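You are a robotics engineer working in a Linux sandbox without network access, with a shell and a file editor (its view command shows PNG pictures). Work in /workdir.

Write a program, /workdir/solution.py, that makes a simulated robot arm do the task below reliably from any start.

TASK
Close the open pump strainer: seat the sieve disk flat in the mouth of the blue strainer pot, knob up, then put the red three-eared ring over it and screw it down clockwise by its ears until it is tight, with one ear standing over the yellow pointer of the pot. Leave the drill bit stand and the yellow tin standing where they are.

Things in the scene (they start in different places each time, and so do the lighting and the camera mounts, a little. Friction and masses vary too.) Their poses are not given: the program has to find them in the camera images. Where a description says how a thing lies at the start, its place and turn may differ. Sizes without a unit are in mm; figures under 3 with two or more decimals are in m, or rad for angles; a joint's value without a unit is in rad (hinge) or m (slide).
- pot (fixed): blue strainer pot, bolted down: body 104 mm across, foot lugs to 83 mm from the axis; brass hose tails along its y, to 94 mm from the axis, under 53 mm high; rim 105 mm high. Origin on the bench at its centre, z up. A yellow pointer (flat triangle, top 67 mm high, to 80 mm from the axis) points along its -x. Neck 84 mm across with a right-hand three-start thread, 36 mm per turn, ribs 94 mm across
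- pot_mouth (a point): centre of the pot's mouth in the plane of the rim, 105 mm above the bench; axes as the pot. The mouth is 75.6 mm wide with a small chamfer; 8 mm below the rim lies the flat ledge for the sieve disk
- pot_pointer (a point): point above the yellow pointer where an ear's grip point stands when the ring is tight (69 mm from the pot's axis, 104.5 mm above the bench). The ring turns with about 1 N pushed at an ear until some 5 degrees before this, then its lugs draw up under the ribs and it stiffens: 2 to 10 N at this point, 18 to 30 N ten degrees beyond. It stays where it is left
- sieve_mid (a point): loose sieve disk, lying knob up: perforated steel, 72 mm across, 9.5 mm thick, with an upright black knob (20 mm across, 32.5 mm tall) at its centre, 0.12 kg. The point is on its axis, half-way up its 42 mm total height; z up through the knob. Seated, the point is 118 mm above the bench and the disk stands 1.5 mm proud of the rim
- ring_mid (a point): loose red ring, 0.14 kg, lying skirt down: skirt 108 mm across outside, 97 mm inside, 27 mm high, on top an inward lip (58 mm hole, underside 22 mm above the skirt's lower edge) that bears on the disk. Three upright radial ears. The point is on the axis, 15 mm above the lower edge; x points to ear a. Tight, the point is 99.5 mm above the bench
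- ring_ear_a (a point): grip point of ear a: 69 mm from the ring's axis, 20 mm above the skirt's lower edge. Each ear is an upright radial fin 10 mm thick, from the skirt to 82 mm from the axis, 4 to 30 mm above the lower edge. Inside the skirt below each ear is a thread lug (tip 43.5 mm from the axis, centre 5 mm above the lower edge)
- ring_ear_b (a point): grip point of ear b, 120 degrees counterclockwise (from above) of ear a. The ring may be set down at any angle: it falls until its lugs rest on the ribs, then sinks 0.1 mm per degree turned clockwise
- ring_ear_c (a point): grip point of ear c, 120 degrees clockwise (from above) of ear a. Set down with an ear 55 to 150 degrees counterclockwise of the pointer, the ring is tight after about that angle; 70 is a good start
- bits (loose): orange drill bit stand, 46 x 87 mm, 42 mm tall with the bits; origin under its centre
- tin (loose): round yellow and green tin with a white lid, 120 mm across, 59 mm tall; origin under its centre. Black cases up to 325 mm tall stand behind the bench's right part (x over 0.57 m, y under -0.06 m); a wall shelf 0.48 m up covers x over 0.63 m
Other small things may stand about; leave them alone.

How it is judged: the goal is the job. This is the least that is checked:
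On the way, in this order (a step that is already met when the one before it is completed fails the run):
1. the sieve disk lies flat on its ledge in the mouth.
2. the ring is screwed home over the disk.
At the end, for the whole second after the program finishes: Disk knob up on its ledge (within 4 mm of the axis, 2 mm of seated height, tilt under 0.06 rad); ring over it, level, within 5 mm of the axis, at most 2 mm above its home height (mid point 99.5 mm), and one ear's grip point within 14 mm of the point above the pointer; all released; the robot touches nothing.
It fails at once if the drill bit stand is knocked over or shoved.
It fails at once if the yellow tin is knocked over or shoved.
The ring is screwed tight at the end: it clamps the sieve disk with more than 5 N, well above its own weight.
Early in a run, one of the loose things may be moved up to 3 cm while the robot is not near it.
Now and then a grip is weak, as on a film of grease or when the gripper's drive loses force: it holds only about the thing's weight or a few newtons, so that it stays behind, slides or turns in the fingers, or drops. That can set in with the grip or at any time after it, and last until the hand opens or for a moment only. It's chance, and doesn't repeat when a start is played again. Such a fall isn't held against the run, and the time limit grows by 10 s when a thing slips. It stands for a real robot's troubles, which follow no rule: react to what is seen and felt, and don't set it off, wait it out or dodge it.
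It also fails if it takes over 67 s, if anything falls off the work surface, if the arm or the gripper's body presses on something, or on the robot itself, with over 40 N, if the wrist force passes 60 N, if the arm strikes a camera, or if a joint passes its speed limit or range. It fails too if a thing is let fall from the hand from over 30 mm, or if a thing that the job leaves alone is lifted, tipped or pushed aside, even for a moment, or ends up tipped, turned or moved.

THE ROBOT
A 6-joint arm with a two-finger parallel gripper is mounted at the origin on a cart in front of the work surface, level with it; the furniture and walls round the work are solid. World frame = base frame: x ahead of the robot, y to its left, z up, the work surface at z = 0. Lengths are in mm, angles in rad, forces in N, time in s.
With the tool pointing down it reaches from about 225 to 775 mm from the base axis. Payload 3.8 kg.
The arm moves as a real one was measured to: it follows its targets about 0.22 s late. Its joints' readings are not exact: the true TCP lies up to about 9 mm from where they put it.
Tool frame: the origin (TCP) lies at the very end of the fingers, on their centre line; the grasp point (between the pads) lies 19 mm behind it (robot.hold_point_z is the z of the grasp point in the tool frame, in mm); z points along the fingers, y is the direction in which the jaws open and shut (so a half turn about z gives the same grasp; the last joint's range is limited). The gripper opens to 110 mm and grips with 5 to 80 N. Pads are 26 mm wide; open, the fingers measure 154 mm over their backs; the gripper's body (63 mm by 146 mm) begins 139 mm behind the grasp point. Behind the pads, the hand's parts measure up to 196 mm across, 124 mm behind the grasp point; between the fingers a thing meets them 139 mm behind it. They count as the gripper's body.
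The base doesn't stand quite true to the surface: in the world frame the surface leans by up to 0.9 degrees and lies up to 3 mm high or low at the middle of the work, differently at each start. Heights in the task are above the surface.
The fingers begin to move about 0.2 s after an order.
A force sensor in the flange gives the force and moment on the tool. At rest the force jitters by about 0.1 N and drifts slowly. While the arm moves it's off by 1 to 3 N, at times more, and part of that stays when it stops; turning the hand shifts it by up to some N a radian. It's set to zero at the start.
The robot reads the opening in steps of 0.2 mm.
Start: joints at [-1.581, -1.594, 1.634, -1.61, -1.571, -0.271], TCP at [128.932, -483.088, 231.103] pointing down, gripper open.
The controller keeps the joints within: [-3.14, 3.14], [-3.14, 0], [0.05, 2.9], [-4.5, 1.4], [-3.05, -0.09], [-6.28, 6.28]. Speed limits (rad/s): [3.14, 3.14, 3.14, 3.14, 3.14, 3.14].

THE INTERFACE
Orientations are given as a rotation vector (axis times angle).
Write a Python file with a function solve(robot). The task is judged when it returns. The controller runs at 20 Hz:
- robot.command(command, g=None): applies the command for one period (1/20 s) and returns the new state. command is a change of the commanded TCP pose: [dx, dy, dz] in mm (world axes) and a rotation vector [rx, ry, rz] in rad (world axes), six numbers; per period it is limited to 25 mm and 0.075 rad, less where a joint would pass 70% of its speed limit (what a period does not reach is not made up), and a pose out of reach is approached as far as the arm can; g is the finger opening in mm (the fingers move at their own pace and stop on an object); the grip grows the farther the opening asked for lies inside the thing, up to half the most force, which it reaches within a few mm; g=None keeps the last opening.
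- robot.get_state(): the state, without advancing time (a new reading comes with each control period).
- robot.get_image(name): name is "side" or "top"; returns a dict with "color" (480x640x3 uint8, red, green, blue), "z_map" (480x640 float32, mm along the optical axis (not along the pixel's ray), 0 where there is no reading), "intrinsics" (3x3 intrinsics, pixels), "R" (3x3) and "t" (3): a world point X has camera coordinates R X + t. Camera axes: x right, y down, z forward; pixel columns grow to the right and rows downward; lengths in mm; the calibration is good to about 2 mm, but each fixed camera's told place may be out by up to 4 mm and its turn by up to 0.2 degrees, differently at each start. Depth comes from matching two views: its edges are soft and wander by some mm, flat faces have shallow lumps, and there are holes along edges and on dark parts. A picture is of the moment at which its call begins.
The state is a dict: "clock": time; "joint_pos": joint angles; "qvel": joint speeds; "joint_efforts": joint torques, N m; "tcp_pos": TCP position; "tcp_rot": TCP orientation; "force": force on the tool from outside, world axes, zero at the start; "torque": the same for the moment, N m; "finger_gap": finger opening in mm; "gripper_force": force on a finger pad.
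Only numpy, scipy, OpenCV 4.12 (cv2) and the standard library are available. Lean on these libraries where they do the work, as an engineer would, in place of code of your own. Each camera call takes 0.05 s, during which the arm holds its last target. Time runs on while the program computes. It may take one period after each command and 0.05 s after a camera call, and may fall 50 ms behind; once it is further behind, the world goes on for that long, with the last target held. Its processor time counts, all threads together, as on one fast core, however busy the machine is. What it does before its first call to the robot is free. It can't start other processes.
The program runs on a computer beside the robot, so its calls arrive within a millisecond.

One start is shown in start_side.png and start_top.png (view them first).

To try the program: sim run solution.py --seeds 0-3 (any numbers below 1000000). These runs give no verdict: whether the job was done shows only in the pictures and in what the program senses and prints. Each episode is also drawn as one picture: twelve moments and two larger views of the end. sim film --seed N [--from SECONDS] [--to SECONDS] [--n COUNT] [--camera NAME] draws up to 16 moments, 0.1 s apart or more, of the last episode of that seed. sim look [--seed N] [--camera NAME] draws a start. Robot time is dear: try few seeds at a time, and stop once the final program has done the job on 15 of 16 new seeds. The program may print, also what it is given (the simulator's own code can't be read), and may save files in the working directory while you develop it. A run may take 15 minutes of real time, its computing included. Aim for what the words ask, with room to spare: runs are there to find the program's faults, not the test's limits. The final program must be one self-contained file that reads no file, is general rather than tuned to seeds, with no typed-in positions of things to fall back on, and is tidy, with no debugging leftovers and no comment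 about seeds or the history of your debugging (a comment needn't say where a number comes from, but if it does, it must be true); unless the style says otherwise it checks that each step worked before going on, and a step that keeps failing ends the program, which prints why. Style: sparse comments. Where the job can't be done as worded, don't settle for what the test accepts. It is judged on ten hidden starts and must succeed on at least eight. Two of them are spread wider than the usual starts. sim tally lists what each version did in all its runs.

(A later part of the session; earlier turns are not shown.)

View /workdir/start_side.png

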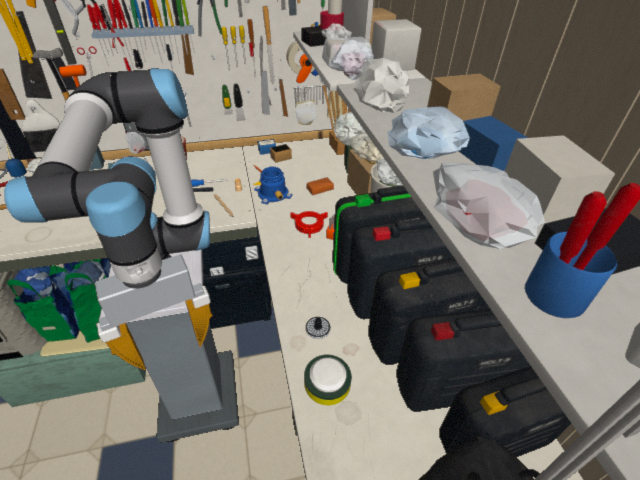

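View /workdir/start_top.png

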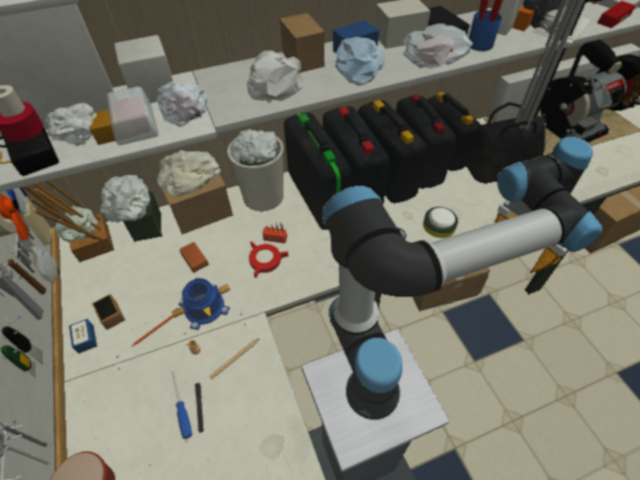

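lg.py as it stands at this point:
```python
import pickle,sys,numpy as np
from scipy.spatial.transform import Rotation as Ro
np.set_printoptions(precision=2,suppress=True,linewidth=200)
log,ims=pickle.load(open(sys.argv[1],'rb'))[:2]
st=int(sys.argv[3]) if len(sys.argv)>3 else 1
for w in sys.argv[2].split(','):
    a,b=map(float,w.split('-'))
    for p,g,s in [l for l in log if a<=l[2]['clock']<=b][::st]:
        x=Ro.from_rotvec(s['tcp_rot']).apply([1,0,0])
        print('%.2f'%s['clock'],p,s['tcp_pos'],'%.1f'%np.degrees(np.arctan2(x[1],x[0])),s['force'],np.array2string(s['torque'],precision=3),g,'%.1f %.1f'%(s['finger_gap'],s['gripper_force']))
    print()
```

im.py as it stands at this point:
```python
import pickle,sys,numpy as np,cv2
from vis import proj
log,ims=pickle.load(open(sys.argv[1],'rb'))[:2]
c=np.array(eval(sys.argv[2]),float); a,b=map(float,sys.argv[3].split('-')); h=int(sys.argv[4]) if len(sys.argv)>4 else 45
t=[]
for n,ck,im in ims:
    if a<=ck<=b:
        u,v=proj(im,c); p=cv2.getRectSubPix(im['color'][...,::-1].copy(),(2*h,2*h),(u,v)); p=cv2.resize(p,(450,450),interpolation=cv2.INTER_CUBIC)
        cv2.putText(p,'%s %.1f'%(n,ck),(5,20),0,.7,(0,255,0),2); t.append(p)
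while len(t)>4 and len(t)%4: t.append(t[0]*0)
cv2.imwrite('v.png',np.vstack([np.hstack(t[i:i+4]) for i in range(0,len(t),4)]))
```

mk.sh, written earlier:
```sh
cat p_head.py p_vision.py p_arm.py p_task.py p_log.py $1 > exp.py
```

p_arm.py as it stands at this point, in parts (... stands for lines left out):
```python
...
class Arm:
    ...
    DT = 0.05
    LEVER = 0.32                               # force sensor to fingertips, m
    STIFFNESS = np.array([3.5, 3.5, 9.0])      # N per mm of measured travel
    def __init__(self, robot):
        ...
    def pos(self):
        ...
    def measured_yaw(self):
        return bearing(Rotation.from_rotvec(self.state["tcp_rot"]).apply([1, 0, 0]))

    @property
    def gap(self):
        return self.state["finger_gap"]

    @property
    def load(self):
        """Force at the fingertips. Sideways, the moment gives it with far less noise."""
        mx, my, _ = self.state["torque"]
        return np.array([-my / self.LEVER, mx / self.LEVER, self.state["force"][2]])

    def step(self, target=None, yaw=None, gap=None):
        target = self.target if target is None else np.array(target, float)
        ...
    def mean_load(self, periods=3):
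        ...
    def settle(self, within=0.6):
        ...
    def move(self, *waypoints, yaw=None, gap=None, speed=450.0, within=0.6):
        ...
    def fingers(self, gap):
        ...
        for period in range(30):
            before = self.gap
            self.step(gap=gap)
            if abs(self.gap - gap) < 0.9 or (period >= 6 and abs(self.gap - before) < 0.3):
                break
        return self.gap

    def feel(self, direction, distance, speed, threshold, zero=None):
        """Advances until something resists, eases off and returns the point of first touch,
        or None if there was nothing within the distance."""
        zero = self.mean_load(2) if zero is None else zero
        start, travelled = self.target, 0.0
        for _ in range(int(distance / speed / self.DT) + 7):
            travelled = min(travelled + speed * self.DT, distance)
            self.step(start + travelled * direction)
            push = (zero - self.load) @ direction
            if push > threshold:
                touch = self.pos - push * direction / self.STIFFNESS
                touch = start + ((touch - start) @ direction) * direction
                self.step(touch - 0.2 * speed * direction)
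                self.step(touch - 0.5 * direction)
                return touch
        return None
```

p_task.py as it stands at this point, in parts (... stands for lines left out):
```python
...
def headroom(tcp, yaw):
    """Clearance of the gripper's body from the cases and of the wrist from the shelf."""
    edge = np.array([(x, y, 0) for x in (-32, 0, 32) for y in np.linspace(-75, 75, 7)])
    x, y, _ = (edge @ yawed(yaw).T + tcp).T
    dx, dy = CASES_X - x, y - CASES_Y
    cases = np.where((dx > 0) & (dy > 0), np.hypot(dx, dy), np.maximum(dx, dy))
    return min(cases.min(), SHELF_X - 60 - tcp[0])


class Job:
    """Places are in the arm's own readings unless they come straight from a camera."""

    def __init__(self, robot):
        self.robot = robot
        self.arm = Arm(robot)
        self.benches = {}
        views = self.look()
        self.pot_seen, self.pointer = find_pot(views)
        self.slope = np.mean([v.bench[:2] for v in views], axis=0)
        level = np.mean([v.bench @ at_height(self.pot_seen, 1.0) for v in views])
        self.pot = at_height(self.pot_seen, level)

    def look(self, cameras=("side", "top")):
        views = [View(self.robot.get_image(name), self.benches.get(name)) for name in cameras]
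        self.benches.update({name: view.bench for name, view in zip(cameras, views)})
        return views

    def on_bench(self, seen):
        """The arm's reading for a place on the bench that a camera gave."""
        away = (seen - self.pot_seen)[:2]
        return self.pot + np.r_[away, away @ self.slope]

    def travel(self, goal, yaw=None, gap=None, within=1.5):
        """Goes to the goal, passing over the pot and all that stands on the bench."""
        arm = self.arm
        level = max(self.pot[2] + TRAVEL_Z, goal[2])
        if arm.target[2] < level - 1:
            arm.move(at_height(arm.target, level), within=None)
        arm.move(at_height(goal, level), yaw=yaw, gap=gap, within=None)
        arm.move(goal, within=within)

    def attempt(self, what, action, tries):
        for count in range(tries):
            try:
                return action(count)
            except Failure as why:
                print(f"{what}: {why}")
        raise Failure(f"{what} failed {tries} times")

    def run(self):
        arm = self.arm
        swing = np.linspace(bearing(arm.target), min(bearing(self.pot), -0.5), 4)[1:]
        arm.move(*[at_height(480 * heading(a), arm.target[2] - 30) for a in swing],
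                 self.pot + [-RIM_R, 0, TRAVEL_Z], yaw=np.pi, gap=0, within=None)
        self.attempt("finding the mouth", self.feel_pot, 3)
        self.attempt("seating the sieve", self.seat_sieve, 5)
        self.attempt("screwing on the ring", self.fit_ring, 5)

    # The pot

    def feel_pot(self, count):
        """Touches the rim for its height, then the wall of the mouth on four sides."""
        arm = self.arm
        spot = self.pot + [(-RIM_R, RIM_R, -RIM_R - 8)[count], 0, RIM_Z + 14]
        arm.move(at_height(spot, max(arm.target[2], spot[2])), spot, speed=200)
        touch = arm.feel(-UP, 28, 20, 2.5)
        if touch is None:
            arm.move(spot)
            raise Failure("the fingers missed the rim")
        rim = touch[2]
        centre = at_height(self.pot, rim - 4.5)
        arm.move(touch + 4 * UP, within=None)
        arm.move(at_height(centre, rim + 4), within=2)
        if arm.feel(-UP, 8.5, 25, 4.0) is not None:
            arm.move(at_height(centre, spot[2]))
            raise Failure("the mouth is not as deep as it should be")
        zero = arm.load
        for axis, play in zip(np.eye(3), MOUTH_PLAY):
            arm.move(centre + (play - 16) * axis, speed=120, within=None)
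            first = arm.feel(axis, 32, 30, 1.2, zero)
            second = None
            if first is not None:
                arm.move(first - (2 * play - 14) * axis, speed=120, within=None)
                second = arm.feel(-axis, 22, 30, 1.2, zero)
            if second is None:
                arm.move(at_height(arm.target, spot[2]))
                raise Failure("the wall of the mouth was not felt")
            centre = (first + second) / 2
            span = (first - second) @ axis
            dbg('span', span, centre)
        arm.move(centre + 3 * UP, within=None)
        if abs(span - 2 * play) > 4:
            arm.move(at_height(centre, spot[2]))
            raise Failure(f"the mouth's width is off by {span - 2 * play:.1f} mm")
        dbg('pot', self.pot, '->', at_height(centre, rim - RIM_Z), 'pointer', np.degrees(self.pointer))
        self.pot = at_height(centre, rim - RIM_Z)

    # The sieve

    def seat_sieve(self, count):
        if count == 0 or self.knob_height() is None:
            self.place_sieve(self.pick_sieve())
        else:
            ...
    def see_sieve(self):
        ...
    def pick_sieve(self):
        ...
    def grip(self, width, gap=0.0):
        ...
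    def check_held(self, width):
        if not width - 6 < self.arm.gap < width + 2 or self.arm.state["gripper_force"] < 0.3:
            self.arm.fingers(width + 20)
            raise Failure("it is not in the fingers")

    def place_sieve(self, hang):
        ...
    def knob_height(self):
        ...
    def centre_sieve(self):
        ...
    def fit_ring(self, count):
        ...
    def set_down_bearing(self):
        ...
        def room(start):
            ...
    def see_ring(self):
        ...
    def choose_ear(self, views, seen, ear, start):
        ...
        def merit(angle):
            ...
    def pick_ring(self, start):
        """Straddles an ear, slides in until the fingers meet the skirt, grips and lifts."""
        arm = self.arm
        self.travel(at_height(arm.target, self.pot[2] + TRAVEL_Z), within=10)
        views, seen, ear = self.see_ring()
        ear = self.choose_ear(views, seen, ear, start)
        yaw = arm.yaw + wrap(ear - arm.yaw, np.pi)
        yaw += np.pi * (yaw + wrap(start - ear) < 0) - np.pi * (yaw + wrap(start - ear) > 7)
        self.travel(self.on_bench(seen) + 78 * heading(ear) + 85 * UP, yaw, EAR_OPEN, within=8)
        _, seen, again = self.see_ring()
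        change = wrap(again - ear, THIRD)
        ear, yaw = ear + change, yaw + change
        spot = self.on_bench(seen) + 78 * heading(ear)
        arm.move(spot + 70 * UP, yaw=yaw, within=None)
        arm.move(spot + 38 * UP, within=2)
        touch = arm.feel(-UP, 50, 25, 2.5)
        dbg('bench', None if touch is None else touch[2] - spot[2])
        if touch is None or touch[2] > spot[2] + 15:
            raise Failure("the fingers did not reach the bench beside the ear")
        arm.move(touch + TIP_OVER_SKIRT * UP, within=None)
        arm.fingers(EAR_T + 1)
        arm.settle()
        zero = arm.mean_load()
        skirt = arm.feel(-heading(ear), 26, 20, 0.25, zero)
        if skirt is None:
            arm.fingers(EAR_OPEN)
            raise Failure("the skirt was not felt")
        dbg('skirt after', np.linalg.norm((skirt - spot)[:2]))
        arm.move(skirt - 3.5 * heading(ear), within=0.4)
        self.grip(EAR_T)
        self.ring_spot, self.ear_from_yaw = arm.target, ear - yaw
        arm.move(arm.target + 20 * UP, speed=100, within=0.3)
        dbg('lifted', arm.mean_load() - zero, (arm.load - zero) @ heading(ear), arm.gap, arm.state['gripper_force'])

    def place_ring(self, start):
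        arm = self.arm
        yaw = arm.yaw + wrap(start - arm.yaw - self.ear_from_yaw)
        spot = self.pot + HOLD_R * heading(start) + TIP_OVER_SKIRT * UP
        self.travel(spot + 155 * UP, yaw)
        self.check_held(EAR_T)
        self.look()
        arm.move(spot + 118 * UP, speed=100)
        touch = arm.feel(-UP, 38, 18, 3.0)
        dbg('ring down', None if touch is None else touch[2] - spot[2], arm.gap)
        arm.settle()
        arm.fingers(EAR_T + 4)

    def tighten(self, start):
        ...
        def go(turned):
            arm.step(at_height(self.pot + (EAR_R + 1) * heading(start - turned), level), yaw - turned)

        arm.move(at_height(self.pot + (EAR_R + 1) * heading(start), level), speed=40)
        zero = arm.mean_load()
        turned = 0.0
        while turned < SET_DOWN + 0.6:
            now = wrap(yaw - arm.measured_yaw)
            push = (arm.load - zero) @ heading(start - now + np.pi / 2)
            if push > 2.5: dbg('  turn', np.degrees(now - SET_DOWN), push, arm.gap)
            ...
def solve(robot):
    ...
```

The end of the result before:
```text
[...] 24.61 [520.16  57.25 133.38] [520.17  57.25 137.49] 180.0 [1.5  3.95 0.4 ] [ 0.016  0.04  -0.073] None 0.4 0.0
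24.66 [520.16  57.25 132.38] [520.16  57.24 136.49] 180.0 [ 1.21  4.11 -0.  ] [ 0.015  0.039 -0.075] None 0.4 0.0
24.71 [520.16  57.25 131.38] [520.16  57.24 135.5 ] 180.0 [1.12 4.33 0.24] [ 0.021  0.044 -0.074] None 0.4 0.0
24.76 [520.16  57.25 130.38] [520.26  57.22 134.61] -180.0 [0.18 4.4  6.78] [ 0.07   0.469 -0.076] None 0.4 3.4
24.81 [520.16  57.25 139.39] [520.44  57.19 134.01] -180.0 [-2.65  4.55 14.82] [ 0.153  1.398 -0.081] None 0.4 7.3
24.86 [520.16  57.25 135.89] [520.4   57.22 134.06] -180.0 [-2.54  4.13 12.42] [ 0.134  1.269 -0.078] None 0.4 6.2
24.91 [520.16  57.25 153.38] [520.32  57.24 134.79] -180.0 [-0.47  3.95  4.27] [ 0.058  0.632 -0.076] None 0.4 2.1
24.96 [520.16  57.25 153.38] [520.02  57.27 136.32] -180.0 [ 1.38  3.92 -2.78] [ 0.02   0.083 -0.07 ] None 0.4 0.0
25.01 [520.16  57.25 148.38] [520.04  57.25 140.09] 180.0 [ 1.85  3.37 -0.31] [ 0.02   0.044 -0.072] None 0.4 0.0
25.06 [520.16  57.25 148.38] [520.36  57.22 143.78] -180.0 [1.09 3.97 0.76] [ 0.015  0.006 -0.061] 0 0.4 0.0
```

```bash
cd /workdir; python3 - <<'E'
s=open('p_arm.py').read()
s=s.replace('''        start, travelled = self.target, 0.0
''','''        start, travelled, empty = self.target, 0.0, self.pad_force < 0.2
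''').replace("if push > threshold:","if push > threshold or (empty and self.pad_force > 0.4):").replace('''    @property
    def load(self):''','''    @property
    def pad_force(self):
        return self.state["gripper_force"]

    @property
    def load(self):''')
open('p_arm.py','w').write(s)
s=open('p_task.py').read()
s=s.replace('self.arm.state["gripper_force"]','self.arm.pad_force')
s=s.replace("rim - 4.5)","rim - 3.5)").replace("arm.feel(-UP, 8.5, 25, 4.0)","arm.feel(-UP, 7.5, 25, 4.0)")
a=s.index("        arm.move(centre + 3 * UP"); b=s.index("    # The sieve")
s=s[:a]+'''        arm.move(second + 2 * axis, within=None)
        ledge = arm.feel(-UP, 9, 15, 2.5)
        if ledge is None or abs(span - 2 * play) > 4:
            arm.move(at_height(arm.target, spot[2]))
            raise Failure("what was felt is not shaped like the mouth")
        dbg('pot', self.pot, '->', at_height(centre, ledge[2] - SEAT_Z), 'rim', rim - ledge[2], 'pointer', np.degrees(self.pointer))
        self.pot = at_height(centre, ledge[2] - SEAT_Z)

'''+s[b:]
s=s.replace("then the wall of the mouth on four sides.","then the wall of the mouth on four sides and the ledge.").replace("Touches the rim for its height,","Touches the rim,")
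open('p_task.py','w').write(s)
E
sh mk.sh; sim run exp.py --seeds 1
```

```text
seed 1: ran (49.45 s, 0.35 s of it while the program computed)
  peaks (forces smoothed over 0.04 s; joint_speed as a share of its limit): {'wrist_N': 12.39, 'joint_speed': 0.6}
  printed:
    7.40 span 52.76 [520.24  57.3   96.43]
    10.05 span 64.41 [520.24  57.25  96.43]
    10.70 pot [518.87  57.3   -4.27] -> [520.24  57.25  -3.55] rim 6.48 pointer 228.00
    11.26 sieve [ 474.7 -318.2    0. ] 0.9738566
    12.93 sieve [ 474.69 -318.33    0.  ] 0.97257465
    14.47 grip 16.74 26.94
    17.48 disk top 9.38
    18.12 grip 15.25 40.00
    23.48 seat 97.36 15.25
    26.02 knob -0.45
    26.38 ring [495.   203.73   0.  ] 93.17 0.71
    26.43   ear 93.17 99.00
    26.43   ear 213.17 23.67
    26.43   ear 333.17 49.98
    28.45 ring [493.83 202.56   0.  ] 94.64 0.74
    31.00 bench -0.13
    31.80 skirt after 0.03
    32.60 grip 7.25 39.73
    33.55 lifted [ 0.1   0.35 -1.02] 0.35 7.25 39.70
    37.75 ring down 106.77 7.25
    44.85   turn 24.64 2.57 13.95
    44.90   turn 25.07 2.98 13.95
    44.95   turn 25.50 3.27 13.95
    45.00   turn 25.93 3.67 13.95
    45.05   turn 26.36 3.95 14.14
    48.15 final [  7.65 -20.35  84.5 ] -27.43 0.75
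    done: the sieve is seated and the ring is tight
    /workdir/data/r3089_9910.pkl
seed 1 drawn, picture: /workdir/pics/film_7_1.png
1 run
```

```bash
cd /workdir; python3 lg.py data/r3089_9910.pkl 30.9-33.6,37.3-38.4; python3 im.py data/r3089_9910.pkl 510,100,80 26-50 60
```

View /workdir/v.png

```text
30.90 [488.89 280.26  -9.16] [488.95 280.28  -3.96] 94.6 [-0.79 -0.53  3.93] [-0.053  0.212  0.008] None 36.1 1.8
30.95 [488.89 280.26   1.47] [489.16 280.34  -4.94] 94.6 [-1.91 -0.9   9.75] [-0.214  0.67  -0.005] None 36.1 4.9
31.00 [488.89 280.26  -3.03] [489.15 280.34  -5.12] 94.6 [-2.03 -0.95  9.  ] [-0.213  0.671  0.   ] None 36.1 4.8
31.05 [488.89 280.26   0.47] [489.13 280.34  -4.2 ] 94.6 [-1.84 -0.44  4.51] [-0.158  0.512 -0.001] None 36.1 2.1
31.10 [488.89 280.26   0.47] [489.02 280.3   -3.44] 94.6 [-0.4  -0.28  0.88] [-0.06   0.203  0.006] 11.0 36.1 0.7
31.15 [488.89 280.26   0.47] [488.92 280.27  -2.52] 94.6 [-0.65  0.13 -0.28] [-0.016  0.059  0.008] 11.0 36.1 0.0
31.20 [488.89 280.26   0.47] [488.93 280.27  -1.61] 94.6 [-0.39  0.32  0.21] [-0.013  0.047  0.009] 11.0 36.1 0.0
31.25 [488.89 280.26   0.47] [488.95 280.28  -0.9 ] 94.6 [-0.32  0.05  0.11] [-0.023  0.05   0.008] 11.0 36.1 0.0
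31.30 [488.89 280.26   0.47] [488.93 280.28  -0.44] 94.6 [-0.4  -0.42  0.05] [-0.017  0.053  0.01 ] 11.0 27.0 0.0
31.35 [488.89 280.26   0.47] [488.89 280.26  -0.13] 94.6 [-0.3  -0.14  0.03] [0.031 0.025 0.012] 11.0 16.6 0.0
31.40 [488.89 280.26   0.47] [488.91 280.27   0.09] 94.6 [-0.75 -0.45 -0.07] [-0.033  0.139  0.001] 11.0 13.0 0.2
31.45 [488.89 280.26   0.47] [488.89 280.27   0.22] 94.6 [-0.87 -0.47 -0.34] [-0.014  0.125  0.008] 11.0 11.7 0.3
31.50 [488.89 280.26   0.47] [488.87 280.26   0.28] 94.6 [-0.8  -0.51 -0.65] [-0.014  0.101 -0.003] None 11.2 0.9
31.55 [488.89 280.26   0.47] [488.83 280.25   0.31] 94.6 [-0.58 -0.47 -0.74] [-0.007  0.113 -0.012] None 11.2 1.2
31.60 [488.89 280.26   0.47] [488.82 280.24   0.34] 94.6 [-0.81 -0.48 -0.9 ] [-0.01   0.111 -0.005] None 11.0 1.3
31.65 [488.97 279.26   0.47] [488.83 280.24   0.37] 94.6 [-0.85 -0.23 -0.63] [-0.006  0.113 -0.008] None 11.0 1.3
31.70 [489.05 278.26   0.47] [488.82 280.19   0.37] 94.6 [-0.96 -0.12 -0.65] [ 0.09   0.112 -0.013] None 11.0 1.3
31.75 [488.57 284.27   0.47] [488.83 279.92   0.39] 94.6 [-0.79 -0.29 -0.81] [ 0.046  0.124 -0.006] None 11.0 1.3
31.80 [488.85 280.78   0.47] [488.81 279.99   0.38] 94.6 [-0.84 -1.15 -0.94] [-0.235  0.123 -0.005] None 11.0 1.2
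31.85 [489.17 276.8    0.47] [488.78 280.53   0.39] 94.6 [-0.94  0.18 -0.58] [ 0.034  0.117 -0.009] None 11.0 1.1
31.90 [489.17 276.8    0.47] [488.83 280.45   0.39] 94.6 [-0.79  0.5  -0.9 ] [0.213 0.101 0.002] None 11.0 1.1
31.95 [489.17 276.8    0.47] [488.87 279.74   0.4 ] 94.6 [-0.8   0.43 -0.78] [ 0.065  0.097 -0.003] None 11.0 1.0
32.00 [489.17 276.8    0.47] [488.93 278.91   0.4 ] 94.6 [-0.58  0.04 -0.59] [ 0.043  0.091 -0.008] None 11.0 0.9
32.05 [489.17 276.8    0.47] [488.99 278.23   0.39] 94.6 [-0.52  0.1  -0.65] [0.042 0.08  0.004] None 11.0 0.9
32.10 [489.17 276.8    0.47] [489.04 277.75   0.41] 94.6 [-0.65  0.16 -0.97] [ 0.047  0.086 -0.001] None 11.0 0.8
32.15 [489.17 276.8    0.47] [489.06 277.43   0.41] 94.6 [-0.65  0.11 -0.74] [0.046 0.082 0.006] None 11.0 0.8
32.20 [489.17 276.8    0.47] [489.09 277.21   0.41] 94.6 [-0.68  0.1  -0.73] [0.048 0.082 0.005] None 11.0 0.8
32.25 [489.17 276.8    0.47] [489.08 277.07   0.4 ] 94.6 [-0.8   0.12 -0.62] [0.059 0.085 0.003] None 11.0 0.8
32.30 [489.17 276.8    0.47] [489.1  276.97   0.41] 94.6 [-0.71  0.08 -0.63] [ 0.061  0.091 -0.003] 0.0 11.0 0.8
32.35 [489.17 276.8    0.47] [489.1  276.92   0.41] 94.6 [-0.68  0.25 -0.48] [0.063 0.085 0.009] 0.0 11.0 0.8
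32.40 [489.17 276.8    0.47] [489.11 276.88   0.42] 94.6 [-0.64  0.19 -0.65] [0.074 0.076 0.007] 0.0 11.0 0.8
32.45 [489.17 276.8    0.47] [489.1  276.85   0.41] 94.6 [-0.7   0.28 -0.69] [0.071 0.087 0.004] 0.0 11.0 0.8
32.50 [489.17 276.8    0.47] [489.03 276.83   0.37] 94.6 [-0.56  0.28 -0.31] [0.062 0.088 0.043] 0.0 7.3 39.8
32.55 [489.17 276.8    0.47] [489.12 276.82   0.42] 94.6 [-0.77  0.02 -0.13] [0.002 0.108 0.01 ] 0.0 7.3 39.7
32.60 [489.17 276.8    0.47] [489.14 276.81   0.44] 94.6 [-0.62  0.03 -0.37] [0.021 0.104 0.016] 0.0 7.3 39.7
32.65 [489.17 276.8    2.97] [489.14 276.81   0.44] 94.6 [-0.55  0.09 -0.27] [0.03  0.075 0.027] None 7.3 39.7
32.70 [489.17 276.8    7.97] [489.06 276.78   0.59] 94.6 [-0.63 -0.04 -0.7 ] [-0.02   0.031  0.035] None 7.3 39.7
32.75 [489.17 276.8   12.97] [489.   276.75   1.44] 94.6 [-0.94 -0.42 -1.43] [0.031 0.047 0.025] None 7.3 39.7
32.80 [489.17 276.8   17.97] [488.91 276.74   3.29] 94.6 [-0.63  0.45 -2.54] [0.126 0.098 0.   ] None 7.3 39.7
32.85 [489.17 276.8   20.47] [488.9  276.75   6.13] 94.6 [-0.37 -0.24 -1.75] [0.093 0.08  0.006] None 7.3 39.7
32.90 [489.17 276.8   20.47] [489.   276.78   9.54] 94.6 [-0.14  0.39 -1.36] [ 0.119  0.066 -0.   ] None 7.3 39.7
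32.95 [489.17 276.8   20.47] [489.14 276.83  12.79] 94.6 [-0.67  0.26 -0.55] [0.105 0.075 0.006] None 7.3 39.7
33.00 [489.17 276.8   20.47] [489.22 276.85  15.31] 94.6 [-1.17  0.1  -0.82] [0.099 0.076 0.009] None 7.3 39.7
33.05 [489.17 276.8   20.47] [489.22 276.85  17.07] 94.6 [-0.65 -0.04 -1.05] [0.105 0.074 0.01 ] None 7.3 39.7
33.10 [489.17 276.8   20.47] [489.19 276.84  18.23] 94.6 [-0.88 -0.18 -1.8 ] [0.101 0.081 0.01 ] None 7.3 39.7
33.15 [489.17 276.8   20.47] [489.15 276.83  18.99] 94.6 [-0.76 -0.05 -1.65] [0.108 0.074 0.005] None 7.3 39.7
33.20 [489.17 276.8   20.47] [489.12 276.82  19.49] 94.6 [-0.49 -0.35 -1.57] [0.097 0.072 0.01 ] None 7.3 39.7
33.25 [489.17 276.8   20.47] [489.08 276.82  19.79] 94.6 [-0.51 -0.26 -1.46] [0.108 0.08  0.015] None 7.3 39.7
33.30 [489.17 276.8   20.47] [489.09 276.81  19.99] 94.6 [-0.37 -0.09 -1.56] [0.113 0.071 0.01 ] None 7.3 39.7
33.35 [489.17 276.8   20.47] [489.08 276.81  20.12] 94.6 [-0.6  -0.17 -1.9 ] [0.104 0.069 0.003] None 7.3 39.7
33.40 [489.17 276.8   20.47] [489.07 276.81  20.2 ] 94.6 [-0.72 -0.29 -1.82] [ 0.101  0.073 -0.001] None 7.3 39.7
33.45 [489.17 276.8   20.47] [489.05 276.8   20.25] 94.6 [-0.25 -0.21 -1.84] [0.101 0.071 0.012] None 7.3 39.7
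33.50 [489.17 276.8   20.47] [489.05 276.8   20.28] 94.6 [-0.46 -0.2  -1.72] [0.102 0.076 0.001] None 7.3 39.7
33.55 [489.17 276.8   20.47] [489.05 276.8   20.3 ] 94.6 [-0.49  0.04 -1.8 ] [0.106 0.079 0.016] None 7.3 39.7
33.60 [489.17 276.8   24.97] [489.04 276.8   20.32] 94.6 [-0.65 -0.2  -1.95] [0.107 0.063 0.01 ] None 7.3 39.7

37.30 [453.53  53.75 109.45] [453.39  53.78 112.94] -177.0 [ 1.25  4.05 -1.39] [ 0.018  0.167 -0.074] None 7.1 40.0
37.35 [453.53  53.75 108.55] [453.38  53.78 112.06] -177.0 [ 1.25  4.21 -1.28] [ 0.021  0.17  -0.07 ] None 7.1 40.0
37.40 [453.53  53.75 107.65] [453.37  53.77 111.17] -177.0 [ 1.44  4.62 -1.17] [ 0.019  0.165 -0.07 ] None 7.1 40.0
37.45 [453.53  53.75 106.75] [453.38  53.78 110.29] -177.0 [ 1.33  4.02 -1.01] [ 0.02   0.171 -0.067] None 7.1 40.0
37.50 [453.53  53.75 105.85] [453.38  53.77 109.39] -177.0 [ 1.29  4.39 -1.04] [-0.011  0.178 -0.082] None 7.1 40.0
37.55 [453.53  53.75 104.95] [453.41  53.74 108.52] -177.0 [ 1.19  3.81 -0.59] [-0.139  0.104 -0.089] None 7.3 40.0
37.60 [453.53  53.75 104.05] [453.46  53.69 107.67] -177.0 [ 1.22  3.45 -0.18] [-0.32   0.105 -0.126] None 7.3 40.0
37.65 [453.53  53.75 103.15] [453.5   53.65 106.82] -177.0 [0.84 3.27 2.42] [-0.231  0.237 -0.127] None 7.3 40.0
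37.70 [453.53  53.75 110.82] [453.69  53.64 106.13] -177.0 [0.27 3.69 5.9 ] [-0.131  0.189 -0.126] None 7.3 40.0
37.75 [453.53  53.75 107.72] [453.72  53.66 105.99] -177.0 [2.74 3.49 2.5 ] [-0.192 -0.508 -0.13 ] None 7.3 40.0
37.80 [453.53  53.75 107.72] [453.74  53.62 106.63] -177.0 [1.87 3.37 0.82] [-0.288 -0.114 -0.125] None 7.1 40.0
37.85 [453.53  53.75 107.72] [453.6   53.64 107.  ] -177.0 [ 1.08  3.33 -0.35] [-0.238  0.067 -0.124] None 7.1 40.0
37.90 [453.53  53.75 107.72] [453.51  53.66 107.21] -177.0 [ 1.1   3.59 -0.74] [-0.217  0.08  -0.118] None 7.1 40.0
37.95 [453.53  53.75 107.72] [453.48  53.67 107.36] -177.0 [ 1.07  3.7  -0.76] [-0.211  0.098 -0.12 ] 14.0 7.1 40.0
38.00 [453.53  53.75 107.72] [453.48  53.67 107.46] -177.0 [ 1.35  3.73 -1.02] [-0.194  0.094 -0.112] 14.0 7.1 40.0
38.05 [453.53  53.75 107.72] [453.45  53.68 107.51] -177.0 [ 1.46  3.78 -1.01] [-0.188  0.094 -0.108] 14.0 7.1 40.0
38.10 [453.53  53.75 107.72] [453.44  53.67 107.55] -177.0 [ 1.31  3.66 -1.13] [-0.188  0.096 -0.114] 14.0 7.1 40.0
38.15 [453.53  53.75 107.72] [453.47  53.72 107.61] -177.0 [1.17 4.54 0.13] [ 0.032  0.046 -0.081] 14.0 11.5 0.0
38.20 [453.53  53.75 107.72] [453.53  53.74 107.67] -177.0 [1.66 3.75 0.24] [-0.168 -0.067 -0.077] 14.0 13.0 0.3
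38.25 [453.53  53.75 107.72] [453.55  53.73 107.71] -177.0 [1.36 3.99 0.22] [-0.025 -0.002 -0.076] 14.0 13.8 0.1
38.30 [453.18  53.74 105.75] [453.56  53.77 107.72] -177.0 [1.37 4.58 0.08] [ 0.142 -0.059 -0.071] None 13.9 0.2
38.35 [452.82  53.72 103.79] [453.55  53.77 107.58] -177.0 [1.64 4.16 0.32] [ 0.093 -0.018 -0.074] None 13.9 0.1
38.40 [452.47  53.7  101.82] [453.49  53.77 107.04] -177.0 [1.43 4.12 0.41] [ 0.121 -0.04  -0.057] None 13.9 0.1
```

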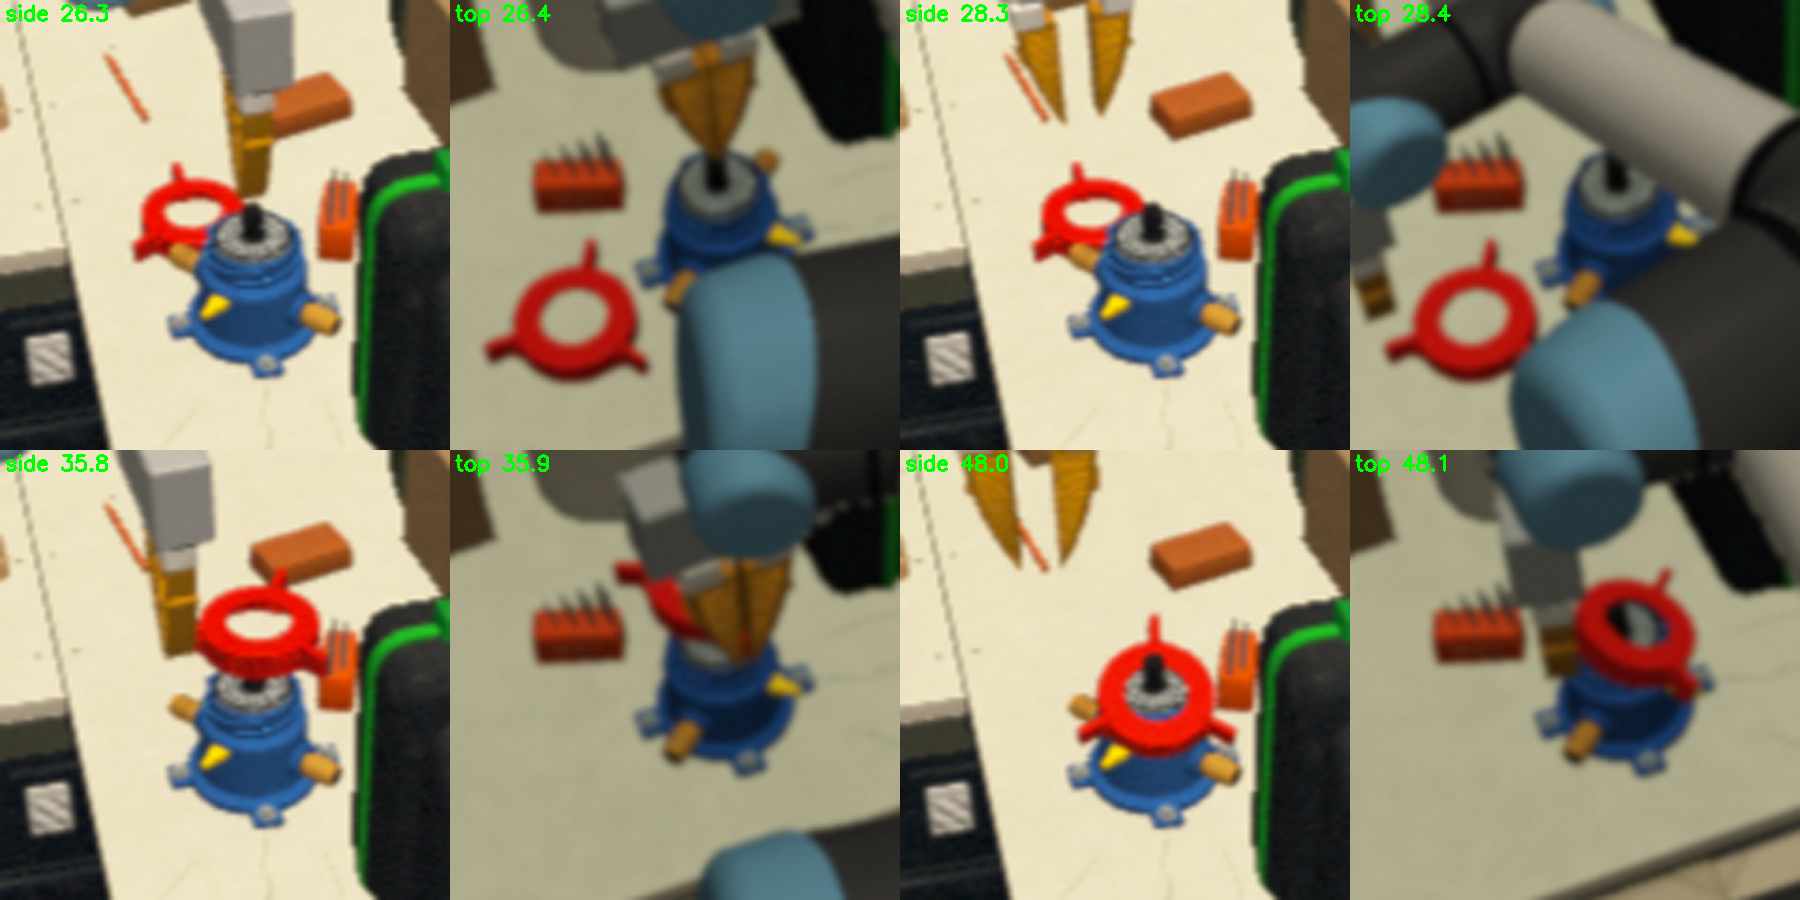

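```bash
cd /workdir; python3 - <<'E'
s=open('p_arm.py').read()
s=s.replace("threshold, zero=None):","threshold, zero=None, ramp=1):")
s=s.replace('''        for _ in range(int(distance / speed / self.DT) + 7):
            travelled = min(travelled + speed * self.DT, distance)
''','''        for period in range(1, int(distance / speed / self.DT) + ramp + 7):
            travelled = min(travelled + speed * self.DT * min(period / ramp, 1), distance)
''')
open('p_arm.py','w').write(s)
s=open('p_task.py').read()
s=s.replace('''        arm.move(touch + TIP_OVER_SKIRT * UP, within=None)
        arm.fingers(EAR_T + 1)
        arm.settle()
''','''        arm.move(touch + TIP_OVER_SKIRT * UP, within=2)
        arm.fingers(EAR_T + 0.5)
        arm.fingers(EAR_T + 4)
''').replace("26, 20, 0.25, zero)","26, 18, 0.18, zero, ramp=5)").replace("skirt - 3.5 * heading","skirt - 2.5 * heading")
s=s.replace('''        arm.settle()
        arm.fingers(EAR_T + 4)
''','''        arm.move(arm.target+1.5*UP)
        c=arm.target
        for d in (heading(start),heading(start+np.pi/2)):
            r=[]
            for sg in (1,-1):
                t=arm.feel(sg*d,6,6,1.0,ramp=2); arm.move(c,within=.2); r.append(np.nan if t is None else (t-c)@d)
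            dbg('play',np.array(r))
        arm.fingers(EAR_T + 4)
''')
open('p_task.py','w').write(s)
E
sh mk.sh; sim run exp.py --seeds 1; python3 lg.py data/r3089_9910.pkl 31.4-34
```

```text
seed 1: ran (50.87 s, 0.42 s of it while the program computed)
  peaks (forces smoothed over 0.04 s; joint_speed as a share of its limit): {'wrist_N': 22.35, 'joint_speed': 0.59}
  printed:
    7.35 span 52.73 [520.24  57.3   96.4 ]
    10.00 span 64.36 [520.24  57.25  96.4 ]
    10.65 pot [518.87  57.3   -4.27] -> [520.24  57.25  -3.53] rim 6.43 pointer 228.00
    11.20 sieve [ 474.71 -318.32    0.  ] 0.97370964
    12.80 sieve [ 474.7 -318.2    0. ] 0.97381365
    14.35 grip 16.74 26.93
    17.35 disk top 9.84
    17.95 grip 16.74 39.99
    23.25 seat 98.10 16.74
    25.80 knob -0.07
    26.27 ring [495.3  203.33   0.  ] 92.70 0.71
    26.27   ear 92.70 99.00
    26.27   ear 212.70 41.82
    26.27   ear 332.70 48.78
    28.43 ring [494.55 202.65   0.  ] 92.61 0.72
    30.98 bench 0.45
    33.08 skirt after 10.54
    33.83 grip 8.00 39.92
    34.78 lifted [-0.05  0.33 -1.44] 0.31 7.81 39.96
    39.93 ring down 92.01 7.81
    41.48 play [-0.52  0.08]
    42.53 play [-0.13 -0.01]
    46.68   turn 4.02 2.95 13.95
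    46.73   turn 4.45 3.71 13.95
    46.78   turn 4.88 4.56 14.14
    46.83   turn 5.31 5.42 14.14
    46.88   turn 5.74 6.27 14.14
    46.93   turn 6.17 7.15 14.14
    46.98   turn 6.60 8.08 14.14
    47.03   turn 7.03 9.07 14.14
    47.08   turn 7.46 10.11 14.14
    47.13   turn 7.89 11.19 14.14
    47.18   turn 8.31 12.35 14.14
    49.48 final [ 9.01 -3.74 84.5 ] -4.93 0.89
    done: the sieve is seated and the ring is tight
    /workdir/data/r3089_9910.pkl
seed 1 drawn, picture: /workdir/pics/film_8_1.png
1 run
31.43 [492.38 280.52   1.06] [492.4  280.54   0.82] 92.6 [-0.55 -0.51  0.07] [-0.017  0.053  0.007] 10.5 36.1 0.0
31.48 [492.38 280.52   1.06] [492.41 280.54   0.91] 92.6 [-0.56 -0.21  0.08] [-0.019  0.091  0.008] 10.5 27.0 0.2
31.53 [492.38 280.52   1.06] [492.36 280.54   0.95] 92.6 [-0.5  -0.32 -0.21] [-0.019  0.036  0.009] 10.5 16.4 0.0
31.58 [492.38 280.52   1.06] [492.38 280.53   1.  ] 92.6 [-0.8  -0.52 -0.15] [-0.017  0.134  0.002] 10.5 12.5 0.2
31.63 [492.38 280.52   1.06] [492.36 280.51   1.  ] 92.6 [-0.56 -0.33 -0.23] [-0.038  0.046 -0.001] 10.5 11.2 0.7
31.68 [492.38 280.52   1.06] [492.34 280.51   1.01] 92.6 [-0.84 -0.43 -0.6 ] [-0.021  0.119 -0.017] 14.0 10.8 1.8
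31.73 [492.38 280.52   1.06] [492.32 280.52   1.  ] 92.6 [-1.13 -0.39 -0.36] [-0.017  0.157 -0.022] 14.0 10.6 2.2
31.78 [492.38 280.52   1.06] [492.3  280.51   1.  ] 92.6 [-0.91 -0.15 -0.43] [-0.015  0.161 -0.027] 14.0 10.6 2.4
31.83 [492.38 280.52   1.06] [492.3  280.51   1.  ] 92.6 [-1.04 -0.2  -0.38] [-0.018  0.156 -0.03 ] 14.0 10.6 2.4
31.88 [492.38 280.52   1.06] [492.34 280.53   1.03] 92.6 [-0.89 -0.47 -0.27] [-0.015  0.06   0.017] 14.0 12.8 0.0
31.93 [492.38 280.52   1.06] [492.38 280.52   1.05] 92.6 [-0.63 -0.33 -0.28] [-0.014  0.05   0.007] 14.0 13.6 0.0
31.98 [492.38 280.52   1.06] [492.39 280.52   1.06] 92.6 [-0.54 -0.23 -0.3 ] [-0.017  0.062  0.012] None 13.8 0.0
32.03 [492.38 280.52   1.06] [492.37 280.53   1.06] 92.6 [-0.85 -0.28 -0.28] [-0.013  0.058  0.012] None 13.9 0.0
32.08 [492.38 280.52   1.06] [492.38 280.52   1.05] 92.6 [-0.64 -0.3  -0.36] [-0.02   0.047  0.011] None 13.9 0.0
32.13 [492.39 280.34   1.06] [492.38 280.51   1.06] 92.6 [-0.69 -0.33 -0.18] [-0.014  0.068  0.012] None 13.9 0.0
32.18 [492.4  279.98   1.06] [492.37 280.5    1.05] 92.6 [-0.71 -0.23 -0.28] [-0.013  0.049  0.017] None 13.9 0.0
32.23 [492.43 279.44   1.06] [492.39 280.45   1.06] 92.6 [-0.8  -0.4  -0.03] [-0.004  0.053  0.016] None 13.9 0.0
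32.28 [492.46 278.72   1.06] [492.39 280.31   1.06] 92.6 [-0.69 -0.23 -0.28] [-0.     0.056  0.004] None 13.9 0.0
32.33 [492.5  277.83   1.06] [492.39 280.03   1.05] 92.6 [-0.63 -0.12 -0.15] [-0.01   0.057  0.012] None 13.9 0.0
32.38 [492.54 276.93   1.06] [492.42 279.6    1.05] 92.6 [-0.65  0.12 -0.32] [0.003 0.053 0.007] None 13.9 0.0
32.43 [492.58 276.03   1.06] [492.44 279.05   1.05] 92.6 [-0.89  0.42 -0.19] [-0.003  0.051  0.009] None 13.9 0.0
32.48 [492.62 275.13   1.06] [492.47 278.4    1.06] 92.6 [-0.97  0.19 -0.12] [-0.005  0.056  0.009] None 13.9 0.0
32.53 [492.66 274.23   1.06] [492.5  277.66   1.05] 92.6 [-0.89  0.01 -0.14] [-0.008  0.055  0.018] None 13.9 0.0
32.58 [492.7  273.33   1.06] [492.54 276.86   1.05] 92.6 [-0.84  0.07 -0.09] [-0.007  0.05   0.017] None 13.9 0.0
32.63 [492.75 272.43   1.06] [492.58 276.02   1.05] 92.6 [-0.7  -0.03 -0.06] [-0.008  0.051  0.004] None 13.9 0.0
32.68 [492.79 271.53   1.06] [492.63 275.17   1.06] 92.6 [-0.68  0.02  0.13] [-0.004  0.055  0.012] None 13.9 0.0
32.73 [492.83 270.63   1.06] [492.68 274.29   1.06] 92.6 [-0.8  -0.25  0.25] [-0.005  0.057  0.012] None 13.9 0.0
32.78 [492.87 269.73   1.06] [492.71 273.4    1.05] 92.6 [-0.87  0.32  0.28] [-0.005  0.053  0.013] None 13.9 0.0
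32.83 [492.91 268.84   1.06] [492.75 272.52   1.06] 92.6 [-0.64  0.17  0.  ] [-0.011  0.051  0.009] None 13.9 0.0
32.88 [492.95 267.94   1.06] [492.78 271.63   1.06] 92.6 [-0.53  0.31  0.4 ] [-0.016  0.051  0.004] None 13.9 0.0
32.93 [492.99 267.04   1.06] [492.83 270.72   1.05] 92.6 [-0.61  0.23  0.45] [-0.006  0.058  0.014] None 13.9 0.0
32.98 [493.03 266.14   1.06] [492.86 269.86   1.06] 92.6 [-0.75  0.62  0.6 ] [0.128 0.076 0.009] None 13.9 0.2
33.03 [492.69 273.59   1.06] [492.89 269.     1.06] 92.6 [-0.97  0.16  0.05] [0.043 0.09  0.001] None 13.9 0.1
33.08 [492.83 270.49   1.06] [492.87 268.77   1.05] 92.6 [-0.87 -0.64  0.23] [-0.089  0.056  0.007] None 13.9 0.1
33.13 [492.97 267.5    1.06] [492.9  269.36   1.07] 92.6 [-0.65 -0.03 -0.1 ] [0.041 0.053 0.005] None 13.9 0.0
33.18 [492.97 267.5    1.06] [492.92 269.58   1.09] 92.6 [-0.55  0.21  0.31] [0.057 0.06  0.015] None 13.9 0.0
33.23 [492.97 267.5    1.06] [492.91 269.21   1.06] 92.6 [-0.74 -0.07  0.25] [0.001 0.057 0.015] None 13.9 0.0
33.28 [492.97 267.5    1.06] [492.91 268.75   1.05] 92.6 [-0.28 -0.2   0.17] [-0.014  0.05   0.007] None 13.9 0.0
33.33 [492.97 267.5    1.06] [492.93 268.39   1.06] 92.6 [-0.68  0.22  0.31] [0.099 0.084 0.006] None 13.9 0.2
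33.38 [492.97 267.5    1.06] [492.93 268.12   1.06] 92.6 [-0.81  0.11  0.06] [0.087 0.066 0.003] None 13.9 0.2
33.43 [492.97 267.5    1.06] [492.95 267.93   1.07] 92.6 [-0.77  0.35  0.15] [ 0.101  0.079 -0.003] None 13.9 0.2
33.48 [492.97 267.5    1.06] [492.94 267.79   1.05] 92.6 [-0.82  0.2  -0.05] [0.118 0.08  0.011] None 13.9 0.2
33.53 [492.97 267.5    1.06] [492.95 267.7    1.05] 92.6 [-1.03  0.55 -0.15] [0.115 0.072 0.003] 0.0 13.9 0.2
33.58 [492.97 267.5    1.06] [492.95 267.66   1.06] 92.6 [-0.88  0.45  0.06] [0.113 0.082 0.006] 0.0 13.9 0.2
33.63 [492.97 267.5    1.06] [492.95 267.62   1.06] 92.6 [-0.77  0.11  0.08] [0.117 0.079 0.   ] 0.0 13.9 0.2
33.68 [492.97 267.5    1.06] [492.95 267.59   1.05] 92.6 [-0.72  0.18  0.07] [0.117 0.073 0.01 ] 0.0 13.9 0.2
33.73 [492.97 267.5    1.06] [492.79 267.57   0.99] 92.6 [-2.67  0.69  2.67] [0.122 0.589 0.048] 0.0 8.0 39.7
33.78 [492.97 267.5    1.06] [493.12 267.55   1.21] 92.6 [-1.2   0.78  2.18] [ 0.21   0.469 -0.046] 0.0 8.0 39.9
33.83 [492.97 267.5    1.06] [493.07 267.59   1.2 ] 92.6 [-0.68  0.42  2.02] [ 0.07   0.227 -0.009] 0.0 8.0 39.9
33.88 [492.97 267.5    3.56] [493.06 267.59   1.21] 92.6 [-0.96  0.28  1.85] [ 0.092  0.196 -0.005] None 8.0 39.9
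33.93 [492.97 267.5    8.56] [492.99 267.58   1.36] 92.6 [-0.77  0.35  0.99] [ 0.151  0.175 -0.014] None 8.0 39.9
33.98 [492.97 267.5   13.56] [492.82 267.51   2.11] 92.6 [-0.47 -0.39 -2.48] [0.077 0.083 0.004] None 7.8 39.9
```

View /workdir/pics/film_8_1.png

```bash
cd /workdir; sed -i 's/arm.move(arm.target+1.5\*UP)/arm.move(arm.target+4*UP)/; s/        arm.fingers(EAR_T + 4)\n\n    def tighten/XX/' p_task.py; python3 - <<'E'
s=open('p_task.py').read()
s=s.replace("""            dbg('play',np.array(r))
""","""            dbg('play',np.array(r))
        arm.move(c-4*UP)
""").replace("if push > 2.5: dbg(","if push > TIGHT_FORCE: dbg(")
open('p_task.py','w').write(s)
E
sh mk.sh; sim run exp.py --seeds 2-5
```

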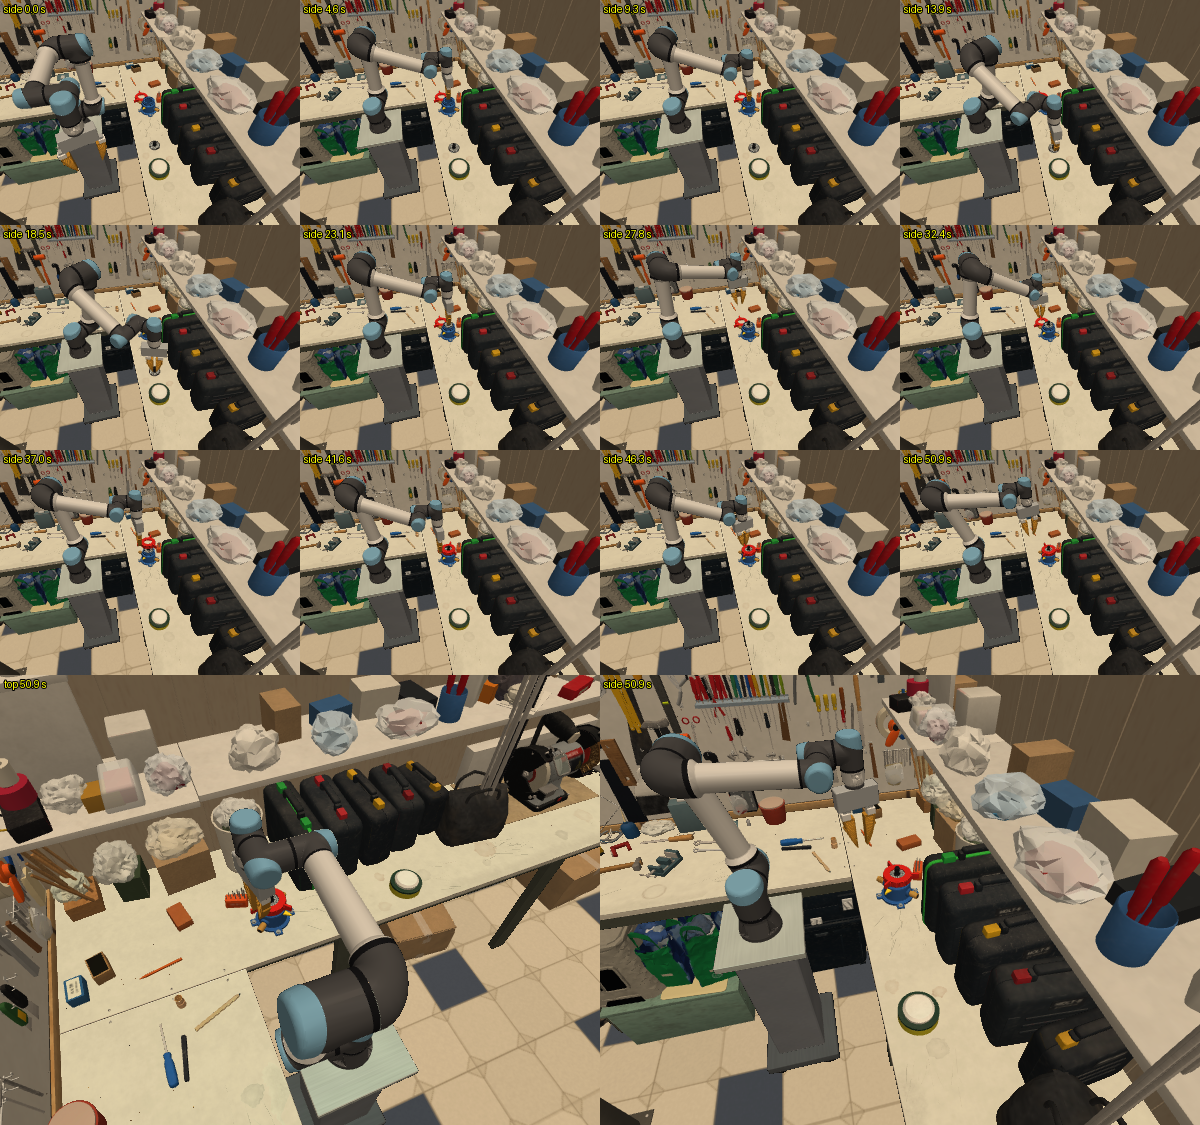

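```text
seed 2: ran (53.53 s, 0.47 s of it while the program computed)
  peaks (forces smoothed over 0.04 s; joint_speed as a share of its limit): {'wrist_N': 25.88, 'joint_speed': 0.46}
  printed:
    7.29 span 47.15 [521.23  27.96  95.91]
    10.14 span 63.86 [521.23  33.71  95.91]
    10.79 pot [524.33  27.96  -0.98] -> [521.23  33.71  -3.21] rim 5.62 pointer 160.00
    11.34 sieve [ 444.88 -188.45    0.  ] 0.92984706
    12.70 sieve [ 444.88 -188.48    0.  ] 0.92993134
    14.25 grip 16.74 27.68
    17.20 disk top 10.46
    17.80 grip 16.74 40.00
    22.65 seat 98.26 16.74
    25.20 knob 0.03
    25.62 ring [513.74 325.97   0.  ] -2.96 0.70
    25.62   ear -2.96 28.42
    25.62   ear 117.04 99.00
    25.62   ear 237.04 99.00
    27.29 ring [514.19 326.55   0.  ] -4.10 0.69
    29.89 bench -0.54
    31.74 skirt after 6.00
    32.49 grip 8.00 39.92
    33.54 lifted [-0.21 -0.25 -1.87] 0.32 7.81 39.97
    38.34 ring down 89.96 7.81
    42.29 play [-1.67 -0.98]
    45.34 play [ 0.02 -0.02]
    49.84   turn -1.14 12.10 14.14
    52.14 final [ 5.23  6.35 84.5 ] 5.53 0.81
    done: the sieve is seated and the ring is tight
    /workdir/data/r2985_9712.pkl
seed 3: ran (54.11 s, 0.56 s of it while the program computed)
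  peaks (forces smoothed over 0.04 s; joint_speed as a share of its limit): {'wrist_N': 14.36, 'joint_speed': 0.62}
  printed:
    7.16 span 48.47 [497.73 -49.6   93.03]
    10.06 span 64.32 [497.73 -40.82  93.03]
    10.66 pot [501.38 -49.6   -3.7 ] -> [497.73 -40.82  -6.04] rim 5.57 pointer 194.00
    11.21 sieve [ 438.46 -281.99    0.  ] 0.96599466
    12.56 sieve [ 438.45 -281.97    0.  ] 0.96574926
    14.11 grip 16.74 26.39
    17.11 disk top 9.40
    17.71 grip 16.74 39.99
    22.31 seat 104.77 14.51
    24.76 knob -0.33
    25.17 ring [544.44 240.33   0.  ] 108.66 0.72
    25.17   ear 108.66 84.35
    25.17   ear 228.66 61.67
    25.17   ear 348.66 0.77
    27.24 ring [544.25 240.45   0.  ] 108.29 0.75
    29.74 bench 0.74
    32.09 skirt after 14.98
    32.84 grip 7.63 39.91
    33.84 lifted [-0.11  0.3  -1.94] 0.32 7.63 39.90
    38.64 ring down 90.91 7.63
    42.59 play [-1.18 -0.47]
    45.89 play [ 0.26 -1.04]
    50.44   turn -1.18 12.14 14.14
    52.81 final [ 2.84  1.22 84.5 ] 5.01 0.82
    done: the sieve is seated and the ring is tight
    /workdir/data/r2642_9686.pkl
seed 4: ran (53.53 s, 0.53 s of it while the program computed)
  peaks (forces smoothed over 0.04 s; joint_speed as a share of its limit): {'wrist_N': 15.34, 'joint_speed': 0.46}
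  printed:
    7.28 span 48.20 [541.75  13.67  99.29]
    10.33 span 65.96 [541.75  24.05  99.29]
    10.98 pot [543.15  13.67   0.62] -> [541.75  24.05  -0.61] rim 6.40 pointer 160.00
    11.53 sieve [ 422.76 -115.23    0.  ] 0.95579493
    12.68 sieve [ 422.75 -115.7     0.  ] 0.9561742
    14.23 grip 16.74 27.16
    17.18 disk top 10.23
    17.73 grip 16.74 39.98
    22.48 seat 97.26 15.25
    25.03 knob -0.54
    25.52 ring [511.02 288.72   0.  ] 103.91 0.77
    25.52   ear 103.91 99.00
    25.52   ear 223.91 99.00
    25.52   ear 343.91 33.52
    27.10 ring [511.6  288.05   0.  ] 101.89 0.76
    29.65 bench -0.07
    31.60 skirt after 7.85
    32.35 grip 7.63 39.91
    33.30 lifted [-0.28 -0.2  -1.34] 0.36 7.63 39.97
    38.15 ring down 89.88 7.63
    42.10 play [-1.45 -0.82]
    45.30 play [ 0.13 -0.69]
    49.85   turn -0.69 12.54 14.14
    52.15 final [ 1.29  4.75 84.5 ] 3.48 0.78
    done: the sieve is seated and the ring is tight
    /workdir/data/r2954_9962.pkl
seed 5: ran (60.97 s, 0.77 s of it while the program computed)
  peaks (forces smoothed over 0.04 s; joint_speed as a share of its limit): {'wrist_N': 20.64, 'joint_speed': 0.46}
  printed:
    7.91 span 49.89 [441.6  272.5   99.04]
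    10.61 span 62.71 [441.6  276.67  99.04]
    11.26 pot [443.58 272.5    3.19] -> [441.6  276.67  -0.35] rim 5.89 pointer 176.00
    11.93 sieve [ 514.82 -313.09    0.  ] 0.8205157
    14.18 sieve [ 514.82 -313.11    0.  ] 0.82193124
    15.72 grip 16.74 26.97
    19.57 disk top 9.86
    20.18 grip 16.74 40.00
    26.07 seat 98.91 16.74
    28.62 knob 0.37
    29.12 ring [532.1   30.36   0.  ] 74.53 0.80
    29.12   ear 74.53 68.54
    29.12   ear 194.53 51.48
    29.12   ear 314.53 33.78
    31.45 ring [531.54  32.97   0.  ] 74.12 0.84
    33.95 bench 1.33
    36.35 skirt after 15.95
    37.10 grip 8.00 39.95
    38.10 lifted [ 0.14  0.38 -1.82] 0.38 7.81 40.07
    43.55 ring down 102.30 7.81
    48.20 play [3.02  nan]
    52.80 play [nan nan]
    57.30   turn 1.90 12.79 14.14
    59.60 final [ 5.72  9.62 84.5 ] 7.15 0.87
    done: the sieve is seated and the ring is tight
    /workdir/data/r3099_9582.pkl
seed 2 drawn, picture: /workdir/pics/film_12_2.png
seed 3 drawn, picture: /workdir/pics/film_12_3.png
seed 4 drawn, picture: /workdir/pics/film_12_4.png
seed 5 drawn, picture: /workdir/pics/film_12_5.png
4 run
```

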